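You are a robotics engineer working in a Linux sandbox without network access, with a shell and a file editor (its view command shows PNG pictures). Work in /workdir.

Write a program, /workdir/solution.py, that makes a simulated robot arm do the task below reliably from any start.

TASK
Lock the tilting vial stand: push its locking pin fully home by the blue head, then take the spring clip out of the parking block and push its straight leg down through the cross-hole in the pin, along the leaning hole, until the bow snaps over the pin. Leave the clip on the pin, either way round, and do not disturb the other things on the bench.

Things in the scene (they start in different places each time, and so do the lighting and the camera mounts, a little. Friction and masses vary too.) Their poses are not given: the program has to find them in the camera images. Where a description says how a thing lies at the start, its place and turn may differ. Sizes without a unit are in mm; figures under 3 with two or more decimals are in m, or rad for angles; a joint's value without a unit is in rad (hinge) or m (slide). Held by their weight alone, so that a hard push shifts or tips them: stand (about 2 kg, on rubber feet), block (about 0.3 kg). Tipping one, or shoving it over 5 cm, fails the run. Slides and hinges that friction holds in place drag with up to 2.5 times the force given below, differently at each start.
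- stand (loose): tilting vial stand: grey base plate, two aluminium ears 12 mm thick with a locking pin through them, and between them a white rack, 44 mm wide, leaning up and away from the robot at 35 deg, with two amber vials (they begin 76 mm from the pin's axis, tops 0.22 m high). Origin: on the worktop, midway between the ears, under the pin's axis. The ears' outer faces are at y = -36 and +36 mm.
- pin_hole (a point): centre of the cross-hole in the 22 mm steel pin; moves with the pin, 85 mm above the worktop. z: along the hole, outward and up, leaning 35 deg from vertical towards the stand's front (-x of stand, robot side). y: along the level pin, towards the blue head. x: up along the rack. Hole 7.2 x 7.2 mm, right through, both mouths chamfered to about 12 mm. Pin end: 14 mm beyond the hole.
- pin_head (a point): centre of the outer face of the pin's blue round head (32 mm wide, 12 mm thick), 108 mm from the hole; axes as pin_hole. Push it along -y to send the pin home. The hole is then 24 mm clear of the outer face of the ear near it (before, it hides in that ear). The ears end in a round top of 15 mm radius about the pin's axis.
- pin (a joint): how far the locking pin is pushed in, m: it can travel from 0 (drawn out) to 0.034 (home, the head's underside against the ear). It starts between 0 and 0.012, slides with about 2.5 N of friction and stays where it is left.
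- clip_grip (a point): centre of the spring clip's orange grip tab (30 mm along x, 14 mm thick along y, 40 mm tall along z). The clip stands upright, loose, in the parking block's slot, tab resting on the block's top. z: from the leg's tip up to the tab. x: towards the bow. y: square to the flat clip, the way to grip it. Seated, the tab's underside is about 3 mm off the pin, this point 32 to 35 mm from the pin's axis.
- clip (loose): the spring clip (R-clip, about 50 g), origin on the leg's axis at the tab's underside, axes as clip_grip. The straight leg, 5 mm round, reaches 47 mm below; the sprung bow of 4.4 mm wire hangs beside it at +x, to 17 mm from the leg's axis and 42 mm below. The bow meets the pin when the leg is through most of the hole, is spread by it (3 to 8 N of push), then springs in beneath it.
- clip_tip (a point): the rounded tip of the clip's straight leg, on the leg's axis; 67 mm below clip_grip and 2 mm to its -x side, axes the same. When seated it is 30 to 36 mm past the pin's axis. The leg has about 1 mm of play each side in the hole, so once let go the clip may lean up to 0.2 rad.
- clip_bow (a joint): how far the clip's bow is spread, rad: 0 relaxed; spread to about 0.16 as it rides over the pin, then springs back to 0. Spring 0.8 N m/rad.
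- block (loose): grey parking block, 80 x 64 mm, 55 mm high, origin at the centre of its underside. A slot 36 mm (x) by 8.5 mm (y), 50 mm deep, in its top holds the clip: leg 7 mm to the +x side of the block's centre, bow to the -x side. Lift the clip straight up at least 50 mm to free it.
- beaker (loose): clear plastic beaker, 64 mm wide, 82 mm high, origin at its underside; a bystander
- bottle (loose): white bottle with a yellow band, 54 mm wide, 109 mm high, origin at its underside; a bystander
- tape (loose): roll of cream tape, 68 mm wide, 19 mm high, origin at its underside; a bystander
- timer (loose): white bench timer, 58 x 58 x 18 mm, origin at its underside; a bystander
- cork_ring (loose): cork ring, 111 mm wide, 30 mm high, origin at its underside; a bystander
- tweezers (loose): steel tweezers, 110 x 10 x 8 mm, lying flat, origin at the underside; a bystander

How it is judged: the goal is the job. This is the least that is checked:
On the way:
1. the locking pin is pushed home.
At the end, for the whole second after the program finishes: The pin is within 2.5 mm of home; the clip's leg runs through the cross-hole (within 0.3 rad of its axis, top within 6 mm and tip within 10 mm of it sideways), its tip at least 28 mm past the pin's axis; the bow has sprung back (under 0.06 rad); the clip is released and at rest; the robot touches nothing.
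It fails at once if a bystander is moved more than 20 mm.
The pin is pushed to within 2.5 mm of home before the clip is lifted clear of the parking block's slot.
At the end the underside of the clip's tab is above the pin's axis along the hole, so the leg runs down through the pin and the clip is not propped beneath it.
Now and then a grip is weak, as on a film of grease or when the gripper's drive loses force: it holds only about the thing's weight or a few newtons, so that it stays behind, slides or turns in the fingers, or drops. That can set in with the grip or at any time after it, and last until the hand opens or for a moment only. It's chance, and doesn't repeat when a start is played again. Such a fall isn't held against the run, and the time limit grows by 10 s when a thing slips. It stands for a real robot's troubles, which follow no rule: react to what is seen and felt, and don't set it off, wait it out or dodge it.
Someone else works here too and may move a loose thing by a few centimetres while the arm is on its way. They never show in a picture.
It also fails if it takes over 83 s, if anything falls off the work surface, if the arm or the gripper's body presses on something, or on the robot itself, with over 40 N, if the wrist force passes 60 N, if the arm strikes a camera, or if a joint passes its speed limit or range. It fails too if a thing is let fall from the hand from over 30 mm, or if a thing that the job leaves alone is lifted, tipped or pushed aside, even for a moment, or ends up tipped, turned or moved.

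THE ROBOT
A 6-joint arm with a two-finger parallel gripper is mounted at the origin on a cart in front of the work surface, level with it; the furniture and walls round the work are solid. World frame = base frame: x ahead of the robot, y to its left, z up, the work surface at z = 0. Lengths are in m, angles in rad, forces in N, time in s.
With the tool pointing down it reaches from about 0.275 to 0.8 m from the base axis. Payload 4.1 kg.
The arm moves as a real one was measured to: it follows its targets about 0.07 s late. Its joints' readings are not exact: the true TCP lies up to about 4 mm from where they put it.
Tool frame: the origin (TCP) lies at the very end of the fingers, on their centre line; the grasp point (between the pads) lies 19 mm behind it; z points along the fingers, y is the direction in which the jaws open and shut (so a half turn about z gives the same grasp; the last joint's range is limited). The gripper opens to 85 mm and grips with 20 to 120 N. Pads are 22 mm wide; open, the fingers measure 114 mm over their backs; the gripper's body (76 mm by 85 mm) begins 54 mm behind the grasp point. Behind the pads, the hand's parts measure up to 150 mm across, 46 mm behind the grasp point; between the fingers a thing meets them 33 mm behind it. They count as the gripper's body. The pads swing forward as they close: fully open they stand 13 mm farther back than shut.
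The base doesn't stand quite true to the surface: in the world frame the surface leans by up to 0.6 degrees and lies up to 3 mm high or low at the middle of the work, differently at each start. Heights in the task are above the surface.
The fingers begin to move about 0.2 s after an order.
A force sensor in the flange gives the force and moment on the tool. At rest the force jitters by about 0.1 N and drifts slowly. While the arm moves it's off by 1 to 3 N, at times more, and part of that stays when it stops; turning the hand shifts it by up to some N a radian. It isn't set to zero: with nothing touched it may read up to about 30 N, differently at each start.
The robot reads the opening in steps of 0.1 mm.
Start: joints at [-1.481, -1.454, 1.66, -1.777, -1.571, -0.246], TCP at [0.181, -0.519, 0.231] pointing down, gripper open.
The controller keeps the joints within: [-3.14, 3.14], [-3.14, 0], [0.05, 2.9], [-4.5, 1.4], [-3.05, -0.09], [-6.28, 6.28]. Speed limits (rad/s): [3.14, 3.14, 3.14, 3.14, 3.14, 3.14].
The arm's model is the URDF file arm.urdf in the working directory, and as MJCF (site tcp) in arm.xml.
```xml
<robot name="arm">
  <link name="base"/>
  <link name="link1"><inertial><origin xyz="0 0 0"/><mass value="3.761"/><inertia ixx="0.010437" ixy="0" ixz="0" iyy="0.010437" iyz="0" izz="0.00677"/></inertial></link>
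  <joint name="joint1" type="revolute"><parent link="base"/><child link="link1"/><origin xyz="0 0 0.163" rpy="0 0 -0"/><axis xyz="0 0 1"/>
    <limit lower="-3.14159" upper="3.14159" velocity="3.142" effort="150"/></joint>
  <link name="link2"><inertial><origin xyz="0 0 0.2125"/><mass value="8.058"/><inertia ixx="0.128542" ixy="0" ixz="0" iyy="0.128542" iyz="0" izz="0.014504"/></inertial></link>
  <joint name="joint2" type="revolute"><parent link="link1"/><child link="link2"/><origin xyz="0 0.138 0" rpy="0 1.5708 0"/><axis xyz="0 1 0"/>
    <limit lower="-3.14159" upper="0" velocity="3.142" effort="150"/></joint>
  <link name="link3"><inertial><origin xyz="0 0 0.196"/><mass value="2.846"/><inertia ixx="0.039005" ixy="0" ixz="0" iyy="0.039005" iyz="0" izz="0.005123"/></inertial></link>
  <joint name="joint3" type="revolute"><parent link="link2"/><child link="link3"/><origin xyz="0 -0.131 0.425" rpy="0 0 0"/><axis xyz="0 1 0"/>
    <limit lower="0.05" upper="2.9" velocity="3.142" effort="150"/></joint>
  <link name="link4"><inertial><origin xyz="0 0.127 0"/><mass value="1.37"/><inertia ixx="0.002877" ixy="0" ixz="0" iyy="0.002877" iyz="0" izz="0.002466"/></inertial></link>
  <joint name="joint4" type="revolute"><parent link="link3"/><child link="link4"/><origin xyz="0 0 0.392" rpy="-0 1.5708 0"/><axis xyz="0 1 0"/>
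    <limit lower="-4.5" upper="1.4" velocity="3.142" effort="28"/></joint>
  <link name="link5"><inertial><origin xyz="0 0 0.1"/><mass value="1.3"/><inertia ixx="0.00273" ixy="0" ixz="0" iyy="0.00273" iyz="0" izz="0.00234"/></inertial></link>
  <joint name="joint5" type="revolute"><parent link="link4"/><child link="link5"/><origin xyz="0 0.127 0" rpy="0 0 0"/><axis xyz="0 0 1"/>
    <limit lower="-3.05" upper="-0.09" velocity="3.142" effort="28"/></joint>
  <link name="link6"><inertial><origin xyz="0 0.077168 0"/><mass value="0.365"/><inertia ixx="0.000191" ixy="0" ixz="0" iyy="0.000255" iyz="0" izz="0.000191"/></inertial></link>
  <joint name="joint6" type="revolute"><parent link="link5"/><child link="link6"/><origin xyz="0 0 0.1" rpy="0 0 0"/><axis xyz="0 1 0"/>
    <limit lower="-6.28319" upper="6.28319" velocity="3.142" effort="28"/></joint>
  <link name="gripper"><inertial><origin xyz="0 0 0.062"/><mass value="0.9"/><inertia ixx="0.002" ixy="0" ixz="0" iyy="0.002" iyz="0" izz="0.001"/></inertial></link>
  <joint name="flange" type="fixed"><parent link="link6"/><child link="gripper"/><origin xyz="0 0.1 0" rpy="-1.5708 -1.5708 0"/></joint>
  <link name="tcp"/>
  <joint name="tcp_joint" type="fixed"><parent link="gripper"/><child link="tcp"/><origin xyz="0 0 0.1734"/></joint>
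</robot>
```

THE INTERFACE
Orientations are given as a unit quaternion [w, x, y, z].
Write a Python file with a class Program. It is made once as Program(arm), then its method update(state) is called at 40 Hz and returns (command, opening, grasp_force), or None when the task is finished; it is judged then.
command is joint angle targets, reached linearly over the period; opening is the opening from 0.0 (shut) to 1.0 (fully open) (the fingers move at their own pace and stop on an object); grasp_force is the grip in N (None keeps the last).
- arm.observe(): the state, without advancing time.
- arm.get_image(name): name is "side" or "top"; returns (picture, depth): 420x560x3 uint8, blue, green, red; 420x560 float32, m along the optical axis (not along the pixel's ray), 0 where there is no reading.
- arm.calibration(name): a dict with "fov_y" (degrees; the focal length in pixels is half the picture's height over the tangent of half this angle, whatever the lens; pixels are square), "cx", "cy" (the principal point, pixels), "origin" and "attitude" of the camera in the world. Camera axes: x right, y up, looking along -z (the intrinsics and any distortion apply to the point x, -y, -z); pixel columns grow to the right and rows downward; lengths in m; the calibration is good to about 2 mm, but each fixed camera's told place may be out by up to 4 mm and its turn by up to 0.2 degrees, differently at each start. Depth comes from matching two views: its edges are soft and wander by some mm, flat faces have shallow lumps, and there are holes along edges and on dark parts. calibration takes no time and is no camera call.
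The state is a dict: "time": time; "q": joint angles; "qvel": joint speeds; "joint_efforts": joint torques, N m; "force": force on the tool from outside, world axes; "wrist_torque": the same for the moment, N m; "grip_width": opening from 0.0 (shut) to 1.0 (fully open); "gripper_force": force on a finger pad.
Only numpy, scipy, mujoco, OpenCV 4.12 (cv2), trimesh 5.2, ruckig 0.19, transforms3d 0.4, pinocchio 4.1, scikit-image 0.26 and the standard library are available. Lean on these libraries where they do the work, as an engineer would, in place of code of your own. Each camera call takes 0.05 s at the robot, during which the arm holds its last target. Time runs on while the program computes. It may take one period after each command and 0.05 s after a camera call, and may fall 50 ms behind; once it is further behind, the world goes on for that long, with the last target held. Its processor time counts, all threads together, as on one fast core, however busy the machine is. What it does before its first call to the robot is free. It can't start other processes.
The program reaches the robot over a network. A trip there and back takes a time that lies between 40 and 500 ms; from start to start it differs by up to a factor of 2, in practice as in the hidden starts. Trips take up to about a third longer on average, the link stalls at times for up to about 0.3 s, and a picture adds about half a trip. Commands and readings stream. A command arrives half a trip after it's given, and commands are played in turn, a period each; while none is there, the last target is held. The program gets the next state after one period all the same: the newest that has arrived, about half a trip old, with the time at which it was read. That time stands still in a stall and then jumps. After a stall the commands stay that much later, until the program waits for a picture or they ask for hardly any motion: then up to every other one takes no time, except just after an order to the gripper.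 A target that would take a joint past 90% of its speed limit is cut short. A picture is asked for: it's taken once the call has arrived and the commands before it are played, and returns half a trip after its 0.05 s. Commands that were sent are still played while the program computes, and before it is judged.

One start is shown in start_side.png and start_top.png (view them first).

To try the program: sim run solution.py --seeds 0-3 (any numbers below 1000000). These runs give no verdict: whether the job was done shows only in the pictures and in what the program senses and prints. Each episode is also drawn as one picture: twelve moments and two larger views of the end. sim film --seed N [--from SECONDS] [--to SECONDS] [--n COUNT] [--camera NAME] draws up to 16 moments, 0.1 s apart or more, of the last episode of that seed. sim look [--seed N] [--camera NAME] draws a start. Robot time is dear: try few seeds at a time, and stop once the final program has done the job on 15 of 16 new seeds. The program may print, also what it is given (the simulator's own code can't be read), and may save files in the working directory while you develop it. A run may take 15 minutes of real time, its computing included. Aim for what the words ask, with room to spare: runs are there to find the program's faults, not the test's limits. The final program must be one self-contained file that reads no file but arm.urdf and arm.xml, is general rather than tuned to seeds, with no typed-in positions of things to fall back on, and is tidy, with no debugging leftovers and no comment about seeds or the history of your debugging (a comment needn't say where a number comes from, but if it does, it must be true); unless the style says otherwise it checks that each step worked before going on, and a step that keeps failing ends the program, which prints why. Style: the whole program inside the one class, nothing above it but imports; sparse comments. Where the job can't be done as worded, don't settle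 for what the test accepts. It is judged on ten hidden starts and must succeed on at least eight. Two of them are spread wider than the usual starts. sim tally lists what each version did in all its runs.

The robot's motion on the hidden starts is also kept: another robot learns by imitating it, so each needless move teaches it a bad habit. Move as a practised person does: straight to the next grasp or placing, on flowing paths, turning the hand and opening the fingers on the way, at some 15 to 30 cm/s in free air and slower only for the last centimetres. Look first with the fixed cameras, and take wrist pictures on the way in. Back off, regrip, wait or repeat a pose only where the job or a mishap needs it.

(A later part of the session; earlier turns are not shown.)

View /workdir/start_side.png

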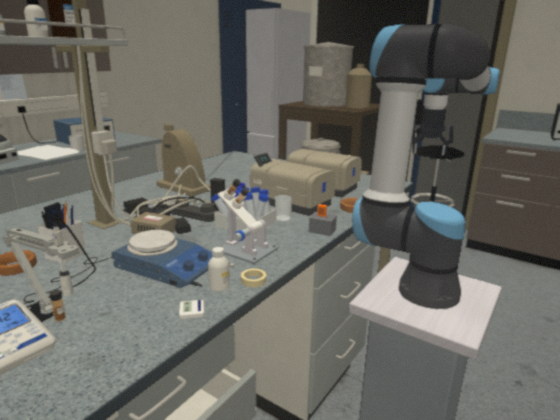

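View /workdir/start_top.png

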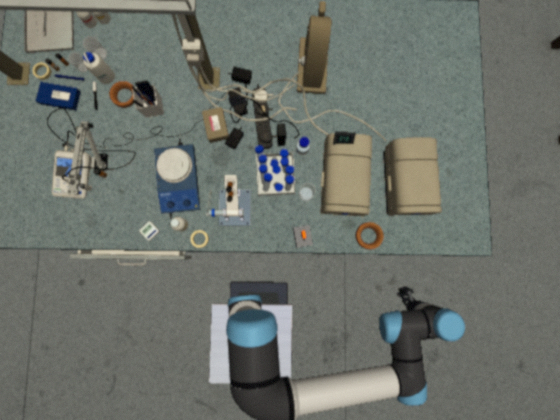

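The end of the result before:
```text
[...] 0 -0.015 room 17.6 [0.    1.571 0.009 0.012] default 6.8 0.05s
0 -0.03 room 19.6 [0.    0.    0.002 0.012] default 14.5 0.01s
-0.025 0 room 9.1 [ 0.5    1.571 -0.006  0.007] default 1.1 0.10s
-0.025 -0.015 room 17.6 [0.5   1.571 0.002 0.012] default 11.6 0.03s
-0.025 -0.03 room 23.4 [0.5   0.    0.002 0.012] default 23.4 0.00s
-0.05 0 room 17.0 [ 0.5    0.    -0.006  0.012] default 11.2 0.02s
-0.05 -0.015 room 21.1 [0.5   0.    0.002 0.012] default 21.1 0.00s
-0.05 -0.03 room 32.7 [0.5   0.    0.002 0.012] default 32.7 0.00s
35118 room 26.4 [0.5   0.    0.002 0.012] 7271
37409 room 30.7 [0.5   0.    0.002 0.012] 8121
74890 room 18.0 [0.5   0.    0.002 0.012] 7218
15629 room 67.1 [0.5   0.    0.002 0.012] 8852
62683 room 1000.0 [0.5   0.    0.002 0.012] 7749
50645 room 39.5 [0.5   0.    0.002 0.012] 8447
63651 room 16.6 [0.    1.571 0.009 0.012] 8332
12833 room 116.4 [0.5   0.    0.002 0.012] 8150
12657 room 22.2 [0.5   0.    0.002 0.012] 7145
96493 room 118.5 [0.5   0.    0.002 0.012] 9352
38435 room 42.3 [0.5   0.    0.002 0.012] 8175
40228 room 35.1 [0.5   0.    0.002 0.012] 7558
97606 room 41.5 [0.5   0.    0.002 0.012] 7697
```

```bash
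cd /workdir && cat -n solution.py | sed -n 1,480p
```

```bash
cd /workdir && cat -n solution.py | sed -n 481,1000p; awk 'length>120' solution.py
```

```text
     1	from itertools import product
     2	from types import SimpleNamespace
     3	
     4	import cv2
     5	import mujoco
     6	import numpy as np
     7	from ruckig import InputParameter, Ruckig, Trajectory
     8	from scipy.interpolate import BSpline
     9	from scipy.ndimage import gaussian_filter1d
    10	from scipy.sparse import coo_matrix
    11	from scipy.spatial.distance import cdist
    12	from scipy.spatial.transform import Rotation, Slerp
    13	
    14	
    15	class Program:
    16	    """Push the stand's pin home, then lock it with the spring clip.
    17	
    18	    Poses come from fitting drawn models to the pictures and are kept as the cameras see them;
    19	    `offset` carries them over to where the joint readings put them. Steps are generators of commands.
    20	    """
    21	
    22	    DT = 0.025
    23	    SUB = 5                 # supersampling of the drawn models
    24	    LEAN = np.radians(35)
    25	    TRAVEL = 0.034
    26	    HOME = 0.0325           # least seen travel that counts as home
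    27	    HOVER, ENTRY, SEAT, SEATED = 0.093, 0.082, 0.0325, 0.0365    # heights of the tab along the hole
    28	    OPEN = 0.45
    29	    GRIP = 70.0
    30	
    31	    class Failed(Exception):
    32	        pass
    33	
    34	    def __init__(self, arm):
    35	        cv2.setNumThreads(1)
    36	        self.arm = arm
    37	        self.mj = mujoco.MjModel.from_xml_path("arm.xml")
    38	        self.data = mujoco.MjData(self.mj)
    39	        self.build_models()
    40	        self.cams = {}
    41	        self.stand = self.block = self.grasp = self.clutter = None
    42	        self.vivid = 0.0
    43	        self.way_round = 0.0
    44	        self.parked = True
    45	        self.offset = np.zeros(3)
    46	        self.opening = 1.0
    47	        self.script = self.job()
    48	
    49	    def update(self, state):
    50	        self.state = state
    51	        try:
    52	            return next(self.script, None)
    53	        except self.Failed as reason:
    54	            print("Stopped:", reason)
    55	            return None
    56	
    57	    # ---- geometry ----
    58	
    59	    @staticmethod
    60	    def pose(p=(0, 0, 0), yaw=0.0, pitch=0.0):
    61	        c, s, cp, sp = np.cos(yaw), np.sin(yaw), np.cos(pitch), np.sin(pitch)
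    62	        return np.array([[c * cp, -s, c * sp, p[0]], [s * cp, c, s * sp, p[1]], [-sp, 0, cp, p[2]], [0, 0, 0, 1.0]])
    63	
    64	    @staticmethod
    65	    def at(frame, p):
    66	        return np.asarray(p) @ frame[:3, :3].T + frame[:3, 3]
    67	
    68	    def stand_frames(self, x):
    69	        """Stand, rack and pin frames from (x, y, z, yaw, pin travel)."""
    70	        base = self.pose(x[:3], x[3])
    71	        rack = base @ self.pose((0, 0, 0.085), 0, -self.LEAN)
    72	        return [base, rack, rack @ self.pose((0, -x[4], 0))]
    73	
    74	    def block_frames(self, x):
    75	        """Tab and block frames from the tab's (x, y, z, yaw) and the block's shift and turn under it."""
    76	        tab = self.pose(x[:3], x[3])
    77	        return [tab, tab @ self.pose((x[4], 0, -0.075), x[5])]
    78	
    79	    def hole(self):
    80	        return self.stand_frames(self.stand)[2] @ self.pose((0, -0.026, 0))
    81	
    82	    def height_in_hole(self, tab):
    83	        """Height of the tab along the hole if the leg is well inside it, else None."""
    84	        clip = np.linalg.inv(self.hole()) @ tab
    85	        top, tip = self.at(clip, [(-0.002, 0, -0.02), (-0.002, 0, -0.067)])
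    86	        mouth = top + (tip - top) * (top[2] - 0.011) / (top[2] - tip[2])
    87	        return clip[2, 3] if tip[2] < 0.002 and clip[2, 2] > 0.9 and np.linalg.norm(mouth[:2]) < 0.009 else None
    88	
    89	    # ---- models of the things, in mm ----
    90	
    91	    @staticmethod
    92	    def prism(a, b):
    93	        """Faces, outward normals and centre of the solid between two rings of points."""
    94	        n = len(a)
    95	        faces = [[a[i], a[(i + 1) % n], b[(i + 1) % n], b[i]] for i in range(n)] + [list(a), list(b)]
    96	        faces = np.array([f + f[-1:] * (12 - len(f)) for f in faces]) / 1000
    97	        centre = np.vstack([a, b]).mean(0) / 1000
    98	        normals = np.cross(faces[:, 1] - faces[:, 0], faces[:, 2] - faces[:, 1])
    99	        normals *= ((faces[:, 0] - centre) * normals).sum(1, keepdims=True)
   100	        return faces, normals / np.linalg.norm(normals, axis=1, keepdims=True), centre
   101	
   102	    def slab(self, rim, z0, z1):
   103	        return self.prism(np.c_[rim, [z0] * len(rim)], np.c_[rim, [z1] * len(rim)])
   104	
   105	    def box(self, x0, x1, y0, y1, z0, z1):
   106	        return self.slab([(x0, y0), (x1, y0), (x1, y1), (x0, y1)], z0, z1)
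   107	
   108	    def rod(self, a, b, radius, sides=12):
   109	        a, b = np.array(a, float), np.array(b, float)
   110	        axis = (b - a) / np.linalg.norm(b - a)
   111	        u = np.cross(axis, [0, 1, 0] if abs(axis[1]) < 0.9 else [0, 0, 1])
   112	        step = 2 * np.pi / sides
   113	        t = np.arange(sides)[:, None] * step
   114	        ring = radius * np.sqrt(step / np.sin(step)) * (np.cos(t) * u + np.sin(t) * np.cross(axis, u))
   115	        return self.prism(a + ring, b + ring)
   116	
   117	    @staticmethod
   118	    def assemble(parts, tint=np.eye(3), softness=0.8):
   119	        """Parts are (frame index, material, layer, solid), drawn by layer and then far centres first."""
   120	        frame, material, layer, solids = zip(*parts)
   121	        faces, normals, centres = zip(*solids)
   122	        counts = [len(f) for f in faces]
   123	        names, material = np.unique(material, return_inverse=True)
   124	        return SimpleNamespace(
   125	            faces=np.concatenate(faces), normals=np.concatenate(normals), centres=np.repeat(centres, counts, 0),
   126	            frame=np.repeat(frame, counts), material=np.repeat(material, counts), layer=np.repeat(layer, counts),
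   127	            names=names, tint=np.float32(tint), softness=softness)
   128	
   129	    def build_models(self):
   130	        box, rod = self.box, self.rod
   131	
   132	        def shaft(y0, y1, radius):
   133	            return rod((0, y0, 0), (0, y1, 0), radius)
   134	
   135	        stand = [(0, "plate", 0, box(-46, 102, -66, 66, 3, 8.5)),
   136	                 (0, "alu", 2, box(78, 103, -28, 28, 8.5, 15)), (0, "alu", 3, box(85, 96.6, -12.7, 12.7, 15, 135)),
   137	                 (1, "rack", 4, box(0, 155, -22, 22, -1.4, 3.9)), (1, "rack", 5, shaft(-22, 22, 13.3)),
   138	                 (2, "pin", 4, shaft(-40, 0, 11)), (2, "pin", 5, shaft(36, 70, 11)),
   139	                 (2, "head", 5, shaft(70, 82, 16)), (2, "pin", 5, shaft(82, 92, 11))]
   140	        stand += [(0, "bolt", 1, rod((x, y, 8.5), (x, y, 9.5), 6, 6)) for x in (-35.3, 95.5) for y in (-52.3, 52.3)]
   141	        for y in (-36, 24):
   142	            stand += [(0, "alu", 2, box(-24.6, 24.6, y, y + 12, 8.5, 25.4)),
   143	                      (0, "alu", 3, box(-15, 15, y, y + 12, 25.4, 85)), (1, "ear", 5, shaft(y, y + 12, 15))]
   144	        for x in (92, 130):
   145	            stand += [(1, "cup", 6, rod((x, 0, 4), (x, 0, 22), 14.4, 8)),
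   146	                      (1, "vial", 7, rod((x, 0, 22), (x, 0, 59), 9.3, 8)),
   147	                      (1, "cap", 8, rod((x, 0, 59), (x, 0, 72), 9.6, 8))]
   148	        self.stand_model = self.assemble(stand)
   149	
   150	        half = np.array([(14.5, -5), (14.5, 5), (13, 6.5), (-13, 6.5)])
   151	        tab = (0, "tab", 2, self.slab(np.vstack([half, -half]), -19.5, 19.5))
   152	        self.block_model = self.assemble([tab, (1, "block", 0, box(-40, 40, -32, 32, 0, 55)),
   153	                                          (1, "slot", 1, box(-18, 18, -4.2, 4.2, 54.9, 55))])
   154	
   155	        # Off the block the tab is told by its hue, with little weight on brightness.
   156	        tint = np.array([[0.05, 0.05, 0.05], [0, -0.5, 0.5], [-0.35, 0.35, 0]]).T
   157	        self.tab_model = self.assemble([tab], tint, 0.9)
   158	        # A centre far out along the jaws' axis draws just the nearer finger over the tab.
   159	        finger = [box(-10.5, 10.5, 0, 7, -38, 0), box(-8, 8, 7, 9, -38, -3), box(-12, 12, 9, 18, -55, -32)]
   160	        hand = [(f, "hand", 2, (faces, normals, (0, 0.3, 0))) for f in (2, 3) for faces, normals, _ in finger]
   161	        hand += [(1, "hand", 0, box(-18, 18, -35, 35, -70, -50)), (1, "body", 2, box(-18, 18, -30, 30, -125, -95)),
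   162	                 (1, "body", 2, rod((0, 0, -125), (0, 0, -320), 38))]
   163	        self.held_model = self.assemble([tab] + hand, tint, 0.9)
   164	
   165	    # ---- model fitting ----
   166	
   167	    def look(self, *names):
   168	        for name in names:
   169	            image, depth = self.arm.get_image(name)
   170	            image = image.astype(np.float32)
   171	            if name not in self.cams:
   172	                cal = self.arm.calibration(name)
   173	                self.cams[name] = SimpleNamespace(
   174	                    origin=np.array(cal["origin"]), centre=np.array([cal["cx"], cal["cy"]]), earlier=[],
   175	                    focal=len(image) / 2 / np.tan(np.radians(cal["fov_y"]) / 2),
   176	                    axes=Rotation.from_quat(cal["attitude"], scalar_first=True).as_matrix() * [1, -1, -1])
   177	            cam = self.cams[name]
   178	            blue, green, red = cv2.split(image)
   179	            cam.image, cam.depth = image, depth
   180	            if self.grasp is None:
   181	                cam.earlier.append(image)
   182	            cam.orange = (red > 1.4 * blue + 40) & (green < 0.85 * red) & (green > 0.25 * red)
   183	
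   184	    @staticmethod
   185	    def project(cam, points):
   186	        local = (points - cam.origin) @ cam.axes
   187	        return cam.centre + cam.focal * local[..., :2] / local[..., 2:]
   188	
   189	    def sample(self, cam, picture, points):
   190	        uv = np.clip(np.rint(self.project(cam, points)), 0, np.array(picture.shape[1::-1]) - 1).astype(int)
   191	        return picture[uv[..., 1], uv[..., 0]]
   192	
   193	    @staticmethod
   194	    def rays(cam, uv):
   195	        xy = (uv - cam.centre) / cam.focal
   196	        return np.concatenate([xy, np.ones_like(xy[..., :1])], -1) @ cam.axes.T
   197	
   198	    def on_level(self, cam, uv, z):
   199	        ray = self.rays(cam, uv)
   200	        return cam.origin + ray * (z - cam.origin[2]) / ray[..., 2:]
   201	
   202	    def cloud(self, cam, mask=True):
   203	        """Pixels of a mask that lie within the arm's reach, and their world points."""
   204	        v, u = np.nonzero(mask & (cam.depth > 0))
   205	        uv = np.c_[u, v]
   206	        points = cam.origin + self.rays(cam, uv) * cam.depth[v, u, None]
   207	        near = np.linalg.norm(points[:, :2], axis=1) < 0.9
   208	        return uv[near], points[near]
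   209	
   210	    @staticmethod
   211	    def placed(model, frames):
   212	        frames = np.array(frames)[model.frame]
   213	        turn, shift = frames[:, :3, :3].transpose(0, 2, 1), frames[:, None, :3, 3]
   214	        normals, centres = model.normals[:, None] @ turn, model.centres[:, None] @ turn + shift
   215	        return model.faces @ turn + shift, normals[:, 0], centres[:, 0]
   216	
   217	    def draw(self, cam, model, frames, corner, size):
   218	        """Supersampled picture of face numbers, 0 for the background."""
   219	        faces, normals, centres = self.placed(model, frames)
   220	        seen = np.flatnonzero(((cam.origin - faces[:, 0]) * normals).sum(1) > 0)
   221	        seen = seen[np.lexsort((centres[seen] @ (cam.origin - frames[0][:3, 3]), model.layer[seen]))]
   222	        outlines = np.rint(((self.project(cam, faces[seen]) - corner + 0.5) * self.SUB - 0.5) * 16).astype(np.int32)
   223	        labels = np.zeros((size[1] * self.SUB, size[0] * self.SUB), np.uint8)
   224	        for face, outline in zip(seen.tolist(), outlines):
   225	            cv2.fillConvexPoly(labels, outline, face + 1, cv2.LINE_8, 4)
   226	        return labels
   227	
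   228	    def overlap(self, cams, model, frames):
   229	        """How well the visible part of the drawn tab matches the orange round it, from 0 to 1."""
   230	        is_tab = np.r_[0, model.names[model.material] == "tab"].astype(np.float32)
   231	        both = either = 1e-6
   232	        for cam in cams:
   233	            u, v = corner = np.rint(self.project(cam, frames[0][:3, 3])).astype(int) - 12
   234	            labels = self.draw(cam, model, frames, corner, (25, 25))
   235	            drawn = cv2.resize(is_tab[labels], (25, 25), interpolation=cv2.INTER_AREA)
   236	            window = np.s_[v:v + 25, u:u + 25]
   237	            near = cam.depth[window] < (frames[0][:3, 3] - cam.origin) @ cam.axes[:, 2] + 0.05
   238	            both += np.minimum(drawn, cam.orange[window]).sum()
   239	            either += np.maximum(drawn, cam.orange[window] & near).sum()
   240	        return both / either
   241	
   242	    def compare(self, cam, model, frames, x, steps, blur):
   243	        """Normal equations of a picture's misfit, in x and in a pixel shift; the colours are solved for."""
   244	        faces, normals, _ = self.placed(model, frames(x))
   245	        uv = self.project(cam, faces[model.names[model.material] != "body"]).reshape(-1, 2)
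   246	        u, v = corner = np.maximum(uv.min(0).astype(int) - 6, 0)
   247	        w, h = size = np.minimum(uv.max(0).astype(int) + 8, cam.image.shape[1::-1]) - corner
   248	        image = cam.image[v:v + h, u:u + w] @ model.tint
   249	        if blur:
   250	            image = cv2.GaussianBlur(image, (0, 0), blur)
   251	        sigma = np.hypot(model.softness, blur)
   252	
   253	        # Each material's colour is linear in the face normal; the background is carried in from outside.
   254	        shading = np.zeros((len(normals), len(model.names), 4), np.float32)
   255	        shading[np.arange(len(normals)), model.material] = np.c_[np.ones(len(normals)), normals]
   256	        shading = shading.reshape(len(normals), -1)
   257	        labels = self.draw(cam, model, frames(x), corner, size)
   258	        rows, cols = np.nonzero(labels)
   259	        pixel, share = rows // self.SUB * w + cols // self.SUB, np.full(len(rows), self.SUB ** -2.0, np.float32)
   260	        cover = coo_matrix((share, (pixel, labels[rows, cols] - 1)), (h * w, len(normals)))
   261	        basis = cv2.GaussianBlur((cover @ shading).reshape(h, w, -1), (0, 0), sigma)
   262	        alpha = basis[..., ::4].sum(2, keepdims=True)
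   263	        outside = np.exp(-alpha / 0.03) + 1e-12
   264	        behind = (cv2.GaussianBlur(image * outside, (0, 0), 1.5 + blur)
   265	                  / cv2.GaussianBlur(outside, (0, 0), 1.5 + blur)[..., None])
   266	        used = alpha[..., 0] > 0.02
   267	        basis, front = basis[used], (image - (1 - alpha) * behind)[used]
   268	        ridge = np.diag(np.tile([1e-3, 0.3, 0.3, 0.3], len(model.names)))
   269	        weight = np.ones((len(front), 1), np.float32)
   270	        for _ in range(2):
   271	            solver = np.linalg.solve((basis * weight).T @ basis + ridge, (basis * weight).T)
   272	            colours = solver @ front
   273	            misfit = front - basis @ colours
   274	            weight = 1 / (1 + (misfit ** 2).mean(1, keepdims=True) / 100)
   275	        palette = np.float32(np.vstack([np.zeros(4), np.c_[shading @ colours, np.ones(len(shading))]]))
   276	
   277	        def picture(labels):
   278	            layer = cv2.resize(np.take(palette, labels, 0), (w, h), interpolation=cv2.INTER_AREA)
   279	            return cv2.GaussianBlur(layer, (0, 0), sigma)
   280	
   281	        changes = [(picture(self.draw(cam, model, frames(x + d), corner, size))
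   282	                    - picture(self.draw(cam, model, frames(x - d), corner, size))) / 2
   283	                   for d in np.diag(steps) if d.any()]
   284	        changes += np.gradient(-picture(labels), axis=(1, 0))
   285	        slopes = np.array([(c[..., :3] - c[..., 3:] * behind)[used] for c in changes])
   286	        scale = np.sqrt(weight) / 30
   287	        slopes = ((slopes - basis @ (solver @ slopes)) * scale).reshape(len(slopes), -1)
   288	        return slopes @ slopes.T, slopes @ (misfit * scale).ravel(), 1 - weight.mean()
   289	
   290	    def fit(self, cams, model, frames, x, steps, blurs, spread=1.0, slack=1e-3):
   291	        """Coarse-to-fine Gauss-Newton fit. Returns the parameters, each camera's pixel shift and the misfit.
   292	
   293	        A parameter whose step is 0 stays fixed; `spread` and `slack` are priors on the parameters and shifts."""
   294	        x, steps = np.array(x, float), np.array(steps, float)
   295	        free = steps > 0
   296	        n = free.sum()
   297	        prior = np.r_[np.broadcast_to(spread, len(x))[free] / steps[free], [slack] * 2 * len(cams)] ** -2.0
   298	        total = np.zeros(len(prior))
   299	        for blur in blurs:
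   300	            hessian, pull, misfit = np.diag(prior), -prior * total, 0.0
   301	            for i, cam in enumerate(cams):
   302	                rows = np.r_[:n, n + 2 * i, n + 2 * i + 1]
   303	                shifted = SimpleNamespace(**{**vars(cam), "centre": cam.centre + total[rows[-2:]]})
   304	                a, b, c = self.compare(shifted, model, frames, x, steps, blur)
   305	                hessian[np.ix_(rows, rows)] += a
   306	                pull[rows] += b
   307	                misfit += c / len(cams)
   308	            step = np.linalg.solve(hessian, pull)
   309	            step /= max(1, np.abs(step).max() / 5)
   310	            total += step
   311	            x[free] += step[:n] * steps[free]
   312	            if not blur and np.abs(step).max() < 0.25:
   313	                break
   314	        return x, total[n:].reshape(-1, 2), misfit
   315	
   316	    # ---- finding things ----
   317	
   318	    def survey(self):
   319	        """Find both things, and line the two cameras up with each other on the stand."""
   320	        self.look("top", "side")
   321	        self.need_stand()
   322	        cams = list(self.cams.values())
   323	        self.stand, shifts, _ = self.fit(cams, self.stand_model, self.stand_frames, self.stand,
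   324	                                         (1e-3, 1e-3, 1e-3, 0.015, 0), (2, 2, 1, 0, 0, 0), (1, 1, 0.003, 1, 1), 1.0)
   325	        for cam, shift in zip(cams, shifts):
   326	            cam.centre = cam.centre + shift
   327	        if not self.find_parked_clip():
   328	            raise self.Failed("the clip is not in the parking block")
   329	        blue, _, red = self.sample(cams[0], cams[0].image, self.block[:3] + (0, 0, 0.02))
   330	        self.vivid = 0.65 * (red - blue)
   331	        self.map_clutter()
   332	
   333	    def map_clutter(self):
   334	        """Keep the tops of the tall things round the work, for the hand to stay clear of."""
   335	        points = self.cloud(self.cams["top"])[1]
   336	        x, y, z = self.at(np.linalg.inv(self.stand_frames(self.stand)[0]), points).T
   337	        near = (np.hypot(x, y) < 0.5) & (points[:, 0] > self.stand[0] - 0.15)
   338	        points[:, 2] -= np.median(z[near & (np.hypot(x, y) < 0.25) & (abs(z) < 0.015)])
   339	        stand = (abs(x - 0.05) < 0.1) & (abs(y) < 0.06) | (abs(x) < 0.028) & (abs(y) < 0.104 - self.stand[4])
   340	        self.clutter = points[near & ~stand & (z > 0.035)]
   341	
   342	    def spot_stand(self, known):
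   343	        """Rough stand pose: the blue pixel and the turn that best explain the top camera's depth."""
   344	        cam = self.cams["top"]
   345	        uv, points = self.cloud(cam, cam.image[..., 0] > 1.5 * cam.image[..., 2] + 25)
   346	        heads = self.on_level(cam, uv[abs(points[:, 2] - 0.09) < 0.03], 0.095)
   347	        heads[:, 2], travel = (0, 0.006) if known is None else known[[2, 4]]
   348	        if known is not None:
   349	            heads = heads[np.linalg.norm(heads - known[:3], axis=1) < 0.17]
   350	        rack = self.stand_frames(np.zeros(5))[1]
   351	        marks = np.vstack([
   352	            self.at(rack, list(product((0.03, 0.045, 0.15), (-0.012, 0.012), (0.004,)))),
   353	            self.at(rack, list(product((0.092, 0.13), (0,), (0.05, 0.065)))),
   354	            [(0, y, 0.097) for y in (-0.028, -0.014, 0, 0.014, 0.028, 0.04)],
   355	            [(-0.033, y, 0.01) for y in (-0.05, -0.025, 0, 0.025, 0.05)],
   356	            list(product((0.04, 0.07), (-0.05, 0.06), (0.01,)))])
   357	        head = np.array([0, 0.076 - travel, 0])
   358	        best, found = 0.022, None
   359	        for yaw in np.radians(np.arange(-60, 61, 3)):
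   360	            turn = self.pose(yaw=yaw)
   361	            points = heads[:, None] + self.at(turn, marks - head)
   362	            depth = self.sample(cam, cam.depth, points)
   363	            error = np.where(depth > 0, abs(depth - (points - cam.origin) @ cam.axes[:, 2]), 0.02)
   364	            cost = np.minimum(error, 0.04).mean(1)
   365	            if cost.min(initial=1) < best:
   366	                best, found = cost.min(), np.r_[heads[cost.argmin()] - self.at(turn, head), yaw, travel]
   367	        return found
   368	
   369	    def find_stand(self):
   370	        """Update the stand's pose and the pin's travel from the last top picture. False if it is hidden."""
   371	        top, known = self.cams["top"], self.stand
   372	        starts = [] if known is None else [known]
   373	        rough = self.spot_stand(known)
   374	        if rough is not None and (known is None or np.linalg.norm((rough - known)[:4] * (1, 1, 0, 0.1)) > 0.014):
   375	            starts.append(rough)
   376	        fits, travels = [], np.arange(0, 0.035, 0.002)
   377	        for x in starts:
   378	            x = self.fit([top], self.stand_model, self.stand_frames, x, (1e-3, 1e-3, 0, 0.015, 0), (2, 1))[0]
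   379	            heads = self.at(self.stand_frames(x)[1], [(0, 0.076 - t, 0.005) for t in travels])
   380	            blueness = self.sample(top, top.image, heads) @ (1, 0, -1)
   381	            if blueness.max() > 60:
   382	                x[4] = travels[blueness.argmax()]
   383	                fits.append(self.fit([top], self.stand_model, self.stand_frames, x,
   384	                                     (1e-3, 1e-3, 0, 0.015, 1e-3), (1, 0, 0, 0, 0)))
   385	        x, _, misfit = min(fits, key=lambda f: f[2], default=(None, None, 1.0))
   386	        if misfit > 0.55:
   387	            return False
   388	        x[4] = self.TRAVEL if x[4] > self.HOME else max(x[4], 0)
   389	        self.stand = x
   390	        return True
   391	
   392	    def need_stand(self):
   393	        if not self.find_stand():
   394	            raise self.Failed("the stand cannot be made out in the top picture")
   395	
   396	    def spot_tab(self, cam, low, high, near=None):
   397	        """Pixels of the most vivid orange patch of the tab's size between two heights, or None."""
   398	        uv, points = self.cloud(cam, cam.orange)
   399	        keep = (points[:, 2] > low) & (points[:, 2] < high)
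   400	        if near is not None:
   401	            keep &= np.linalg.norm(points - near, axis=1) < 0.09
   402	        marked = np.zeros(cam.orange.shape, np.uint8)
   403	        marked[uv[keep, 1], uv[keep, 0]] = 1
   404	        count, patches, stats, _ = cv2.connectedComponentsWithStats(cv2.dilate(marked, np.ones((5, 5))) & cam.orange)
   405	        best, found = self.vivid if cam is self.cams["top"] else 0, None
   406	        for i in range(1, count):
   407	            if stats[i, cv2.CC_STAT_AREA] >= 15 and stats[i, 2:4].max() < 22:
   408	                vivid = np.percentile(cam.image[patches == i] @ (-1, 0, 1), 85)
   409	                if vivid > best:
   410	                    best, found = vivid, np.argwhere(patches == i)[:, ::-1]
   411	        return found
   412	
   413	    def find_parked_clip(self, near=None):
   414	        """Update `block` from both pictures. False if no clip stands in it."""
   415	        top, side = self.cams.values()
   416	        patch = self.spot_tab(top, 0.06, 0.12, near)
   417	        if patch is None:
   418	            return False
   419	        points = self.on_level(top, patch, self.stand[2] + 0.09)
   420	        along = np.linalg.eigh(np.cov(points[:, :2].T))[1][:, 1]
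   421	        x = np.r_[points.mean(0)[:2], self.stand[2] + 0.075, np.arctan2(along[1], along[0]), 0, 0]
   422	        cams = [top] if self.spot_tab(side, 0.05, 0.12, x[:3]) is None else [top, side]
   423	        x = self.fit(cams, self.block_model, self.block_frames, x, (1e-3, 1e-3, 1e-3, 0.04, 1e-3, 0.04),
   424	                     (2, 1, 1, 0, 0, 0, 0), (1, 1, 0.004, 1, 0.01, 0.05), 0.3)[0]
   425	        if x[4] < 0:  # the bow hangs on the side of the block's centre
   426	            x[3:5] = x[3] + np.pi, -x[4]
   427	        if self.overlap([top], self.block_model, self.block_frames(x)) < 0.5:
   428	            return False
   429	        if near is not None and np.linalg.norm(x[:3] - self.hole()[:3, 3]) < 0.07:
   430	            return False
   431	        self.block = x
   432	        return True
   433	
   434	    def follow_block(self):
   435	        """Check the parked clip from the side while the hand hides it from above. False if it is not seen."""
   436	        side, x = self.cams["side"], self.block.copy()
   437	        patch = self.spot_tab(side, 0.05, 0.12, x[:3])
   438	        if patch is None:
   439	            return False
   440	        if np.linalg.norm(patch.mean(0) - self.project(side, x[:3])) > 1.5:
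   441	            x[:2] = self.on_level(side, patch.mean(0), x[2])[:2]
   442	        x = self.fit([side], self.block_model, self.block_frames, x, (1e-3, 1e-3, 0, 0.04, 1e-3, 0),
   443	                     (2, 2, 1, 1, 0, 0, 0), (1, 1, 1, 1, 0.003, 1))[0]
   444	        moved = np.linalg.norm(x[:2] - self.block[:2])
   445	        if moved > 0.065 or self.overlap([side], self.block_model, self.block_frames(x)) < 0.5:
   446	            return False
   447	        if moved > 0.005 or abs(x[3] - self.block[3]) > 0.1:
   448	            self.block = x
   449	        return True
   450	
   451	    def find_held_clip(self, inserted, least_turn):
   452	        """Update `grasp`, the tab's pose in the hand. Returns how far it has turned, or None if it is hidden."""
   453	        cams, tool = list(self.cams.values()), self.seen_tool()
   454	        jaw, pads = self.pose((0, self.state["grip_width"] * 0.0425, 0)), np.array([0, 0, -0.01])
   455	        gripped = self.pose(-pads) @ self.grasp
   456	
   457	        def frames(x):
   458	            hand = tool @ self.pose(x[:3])
   459	            tab = hand @ self.pose(pads + (x[3], 0, x[4]), 0, x[5]) @ gripped
   460	            return [tab, hand, hand @ jaw, hand @ self.pose(yaw=np.pi) @ jaw]
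   461	
   462	        def settle(x, turn_step=0.04, blurs=(3, 2, 2, 1, 1, 0, 0, 0, 0)):
   463	            return self.fit(cams, self.held_model, frames, x, (1e-3,) * 5 + (turn_step,), blurs,
   464	                            (0.004, 0.0015, 0.004, 0.01, 0.01, 0.3))[0]
   465	
   466	        def match(x):
   467	            return self.overlap(cams, self.held_model, frames(x))
   468	
   469	        def merit(x):
   470	            return match(x) + 0.15 * (inserted and self.height_in_hole(frames(x)[0]) is not None)
   471	
   472	        x = settle(np.zeros(6))
   473	        if match(x) < 0.48 or abs(x[5]) > 0.1 or abs(x[4]) > 0.012:
   474	            slips = product((-0.006, 0, 0.006), np.arange(-0.03, 0.017, 0.005), np.arange(-0.9, 0.91, 0.15))
   475	            start = max((np.r_[x[:3] / 2, slip] for slip in slips), key=merit)
   476	            x = max(x, settle(start, blurs=(1, 1, 0, 0, 0, 0)), key=merit)
   477	        if abs(x[5]) < least_turn:
   478	            x = settle(np.r_[x[:5], 0], 0, (0, 0, 0))
   479	        if match(x) < 0.35:
   480	            return None
```

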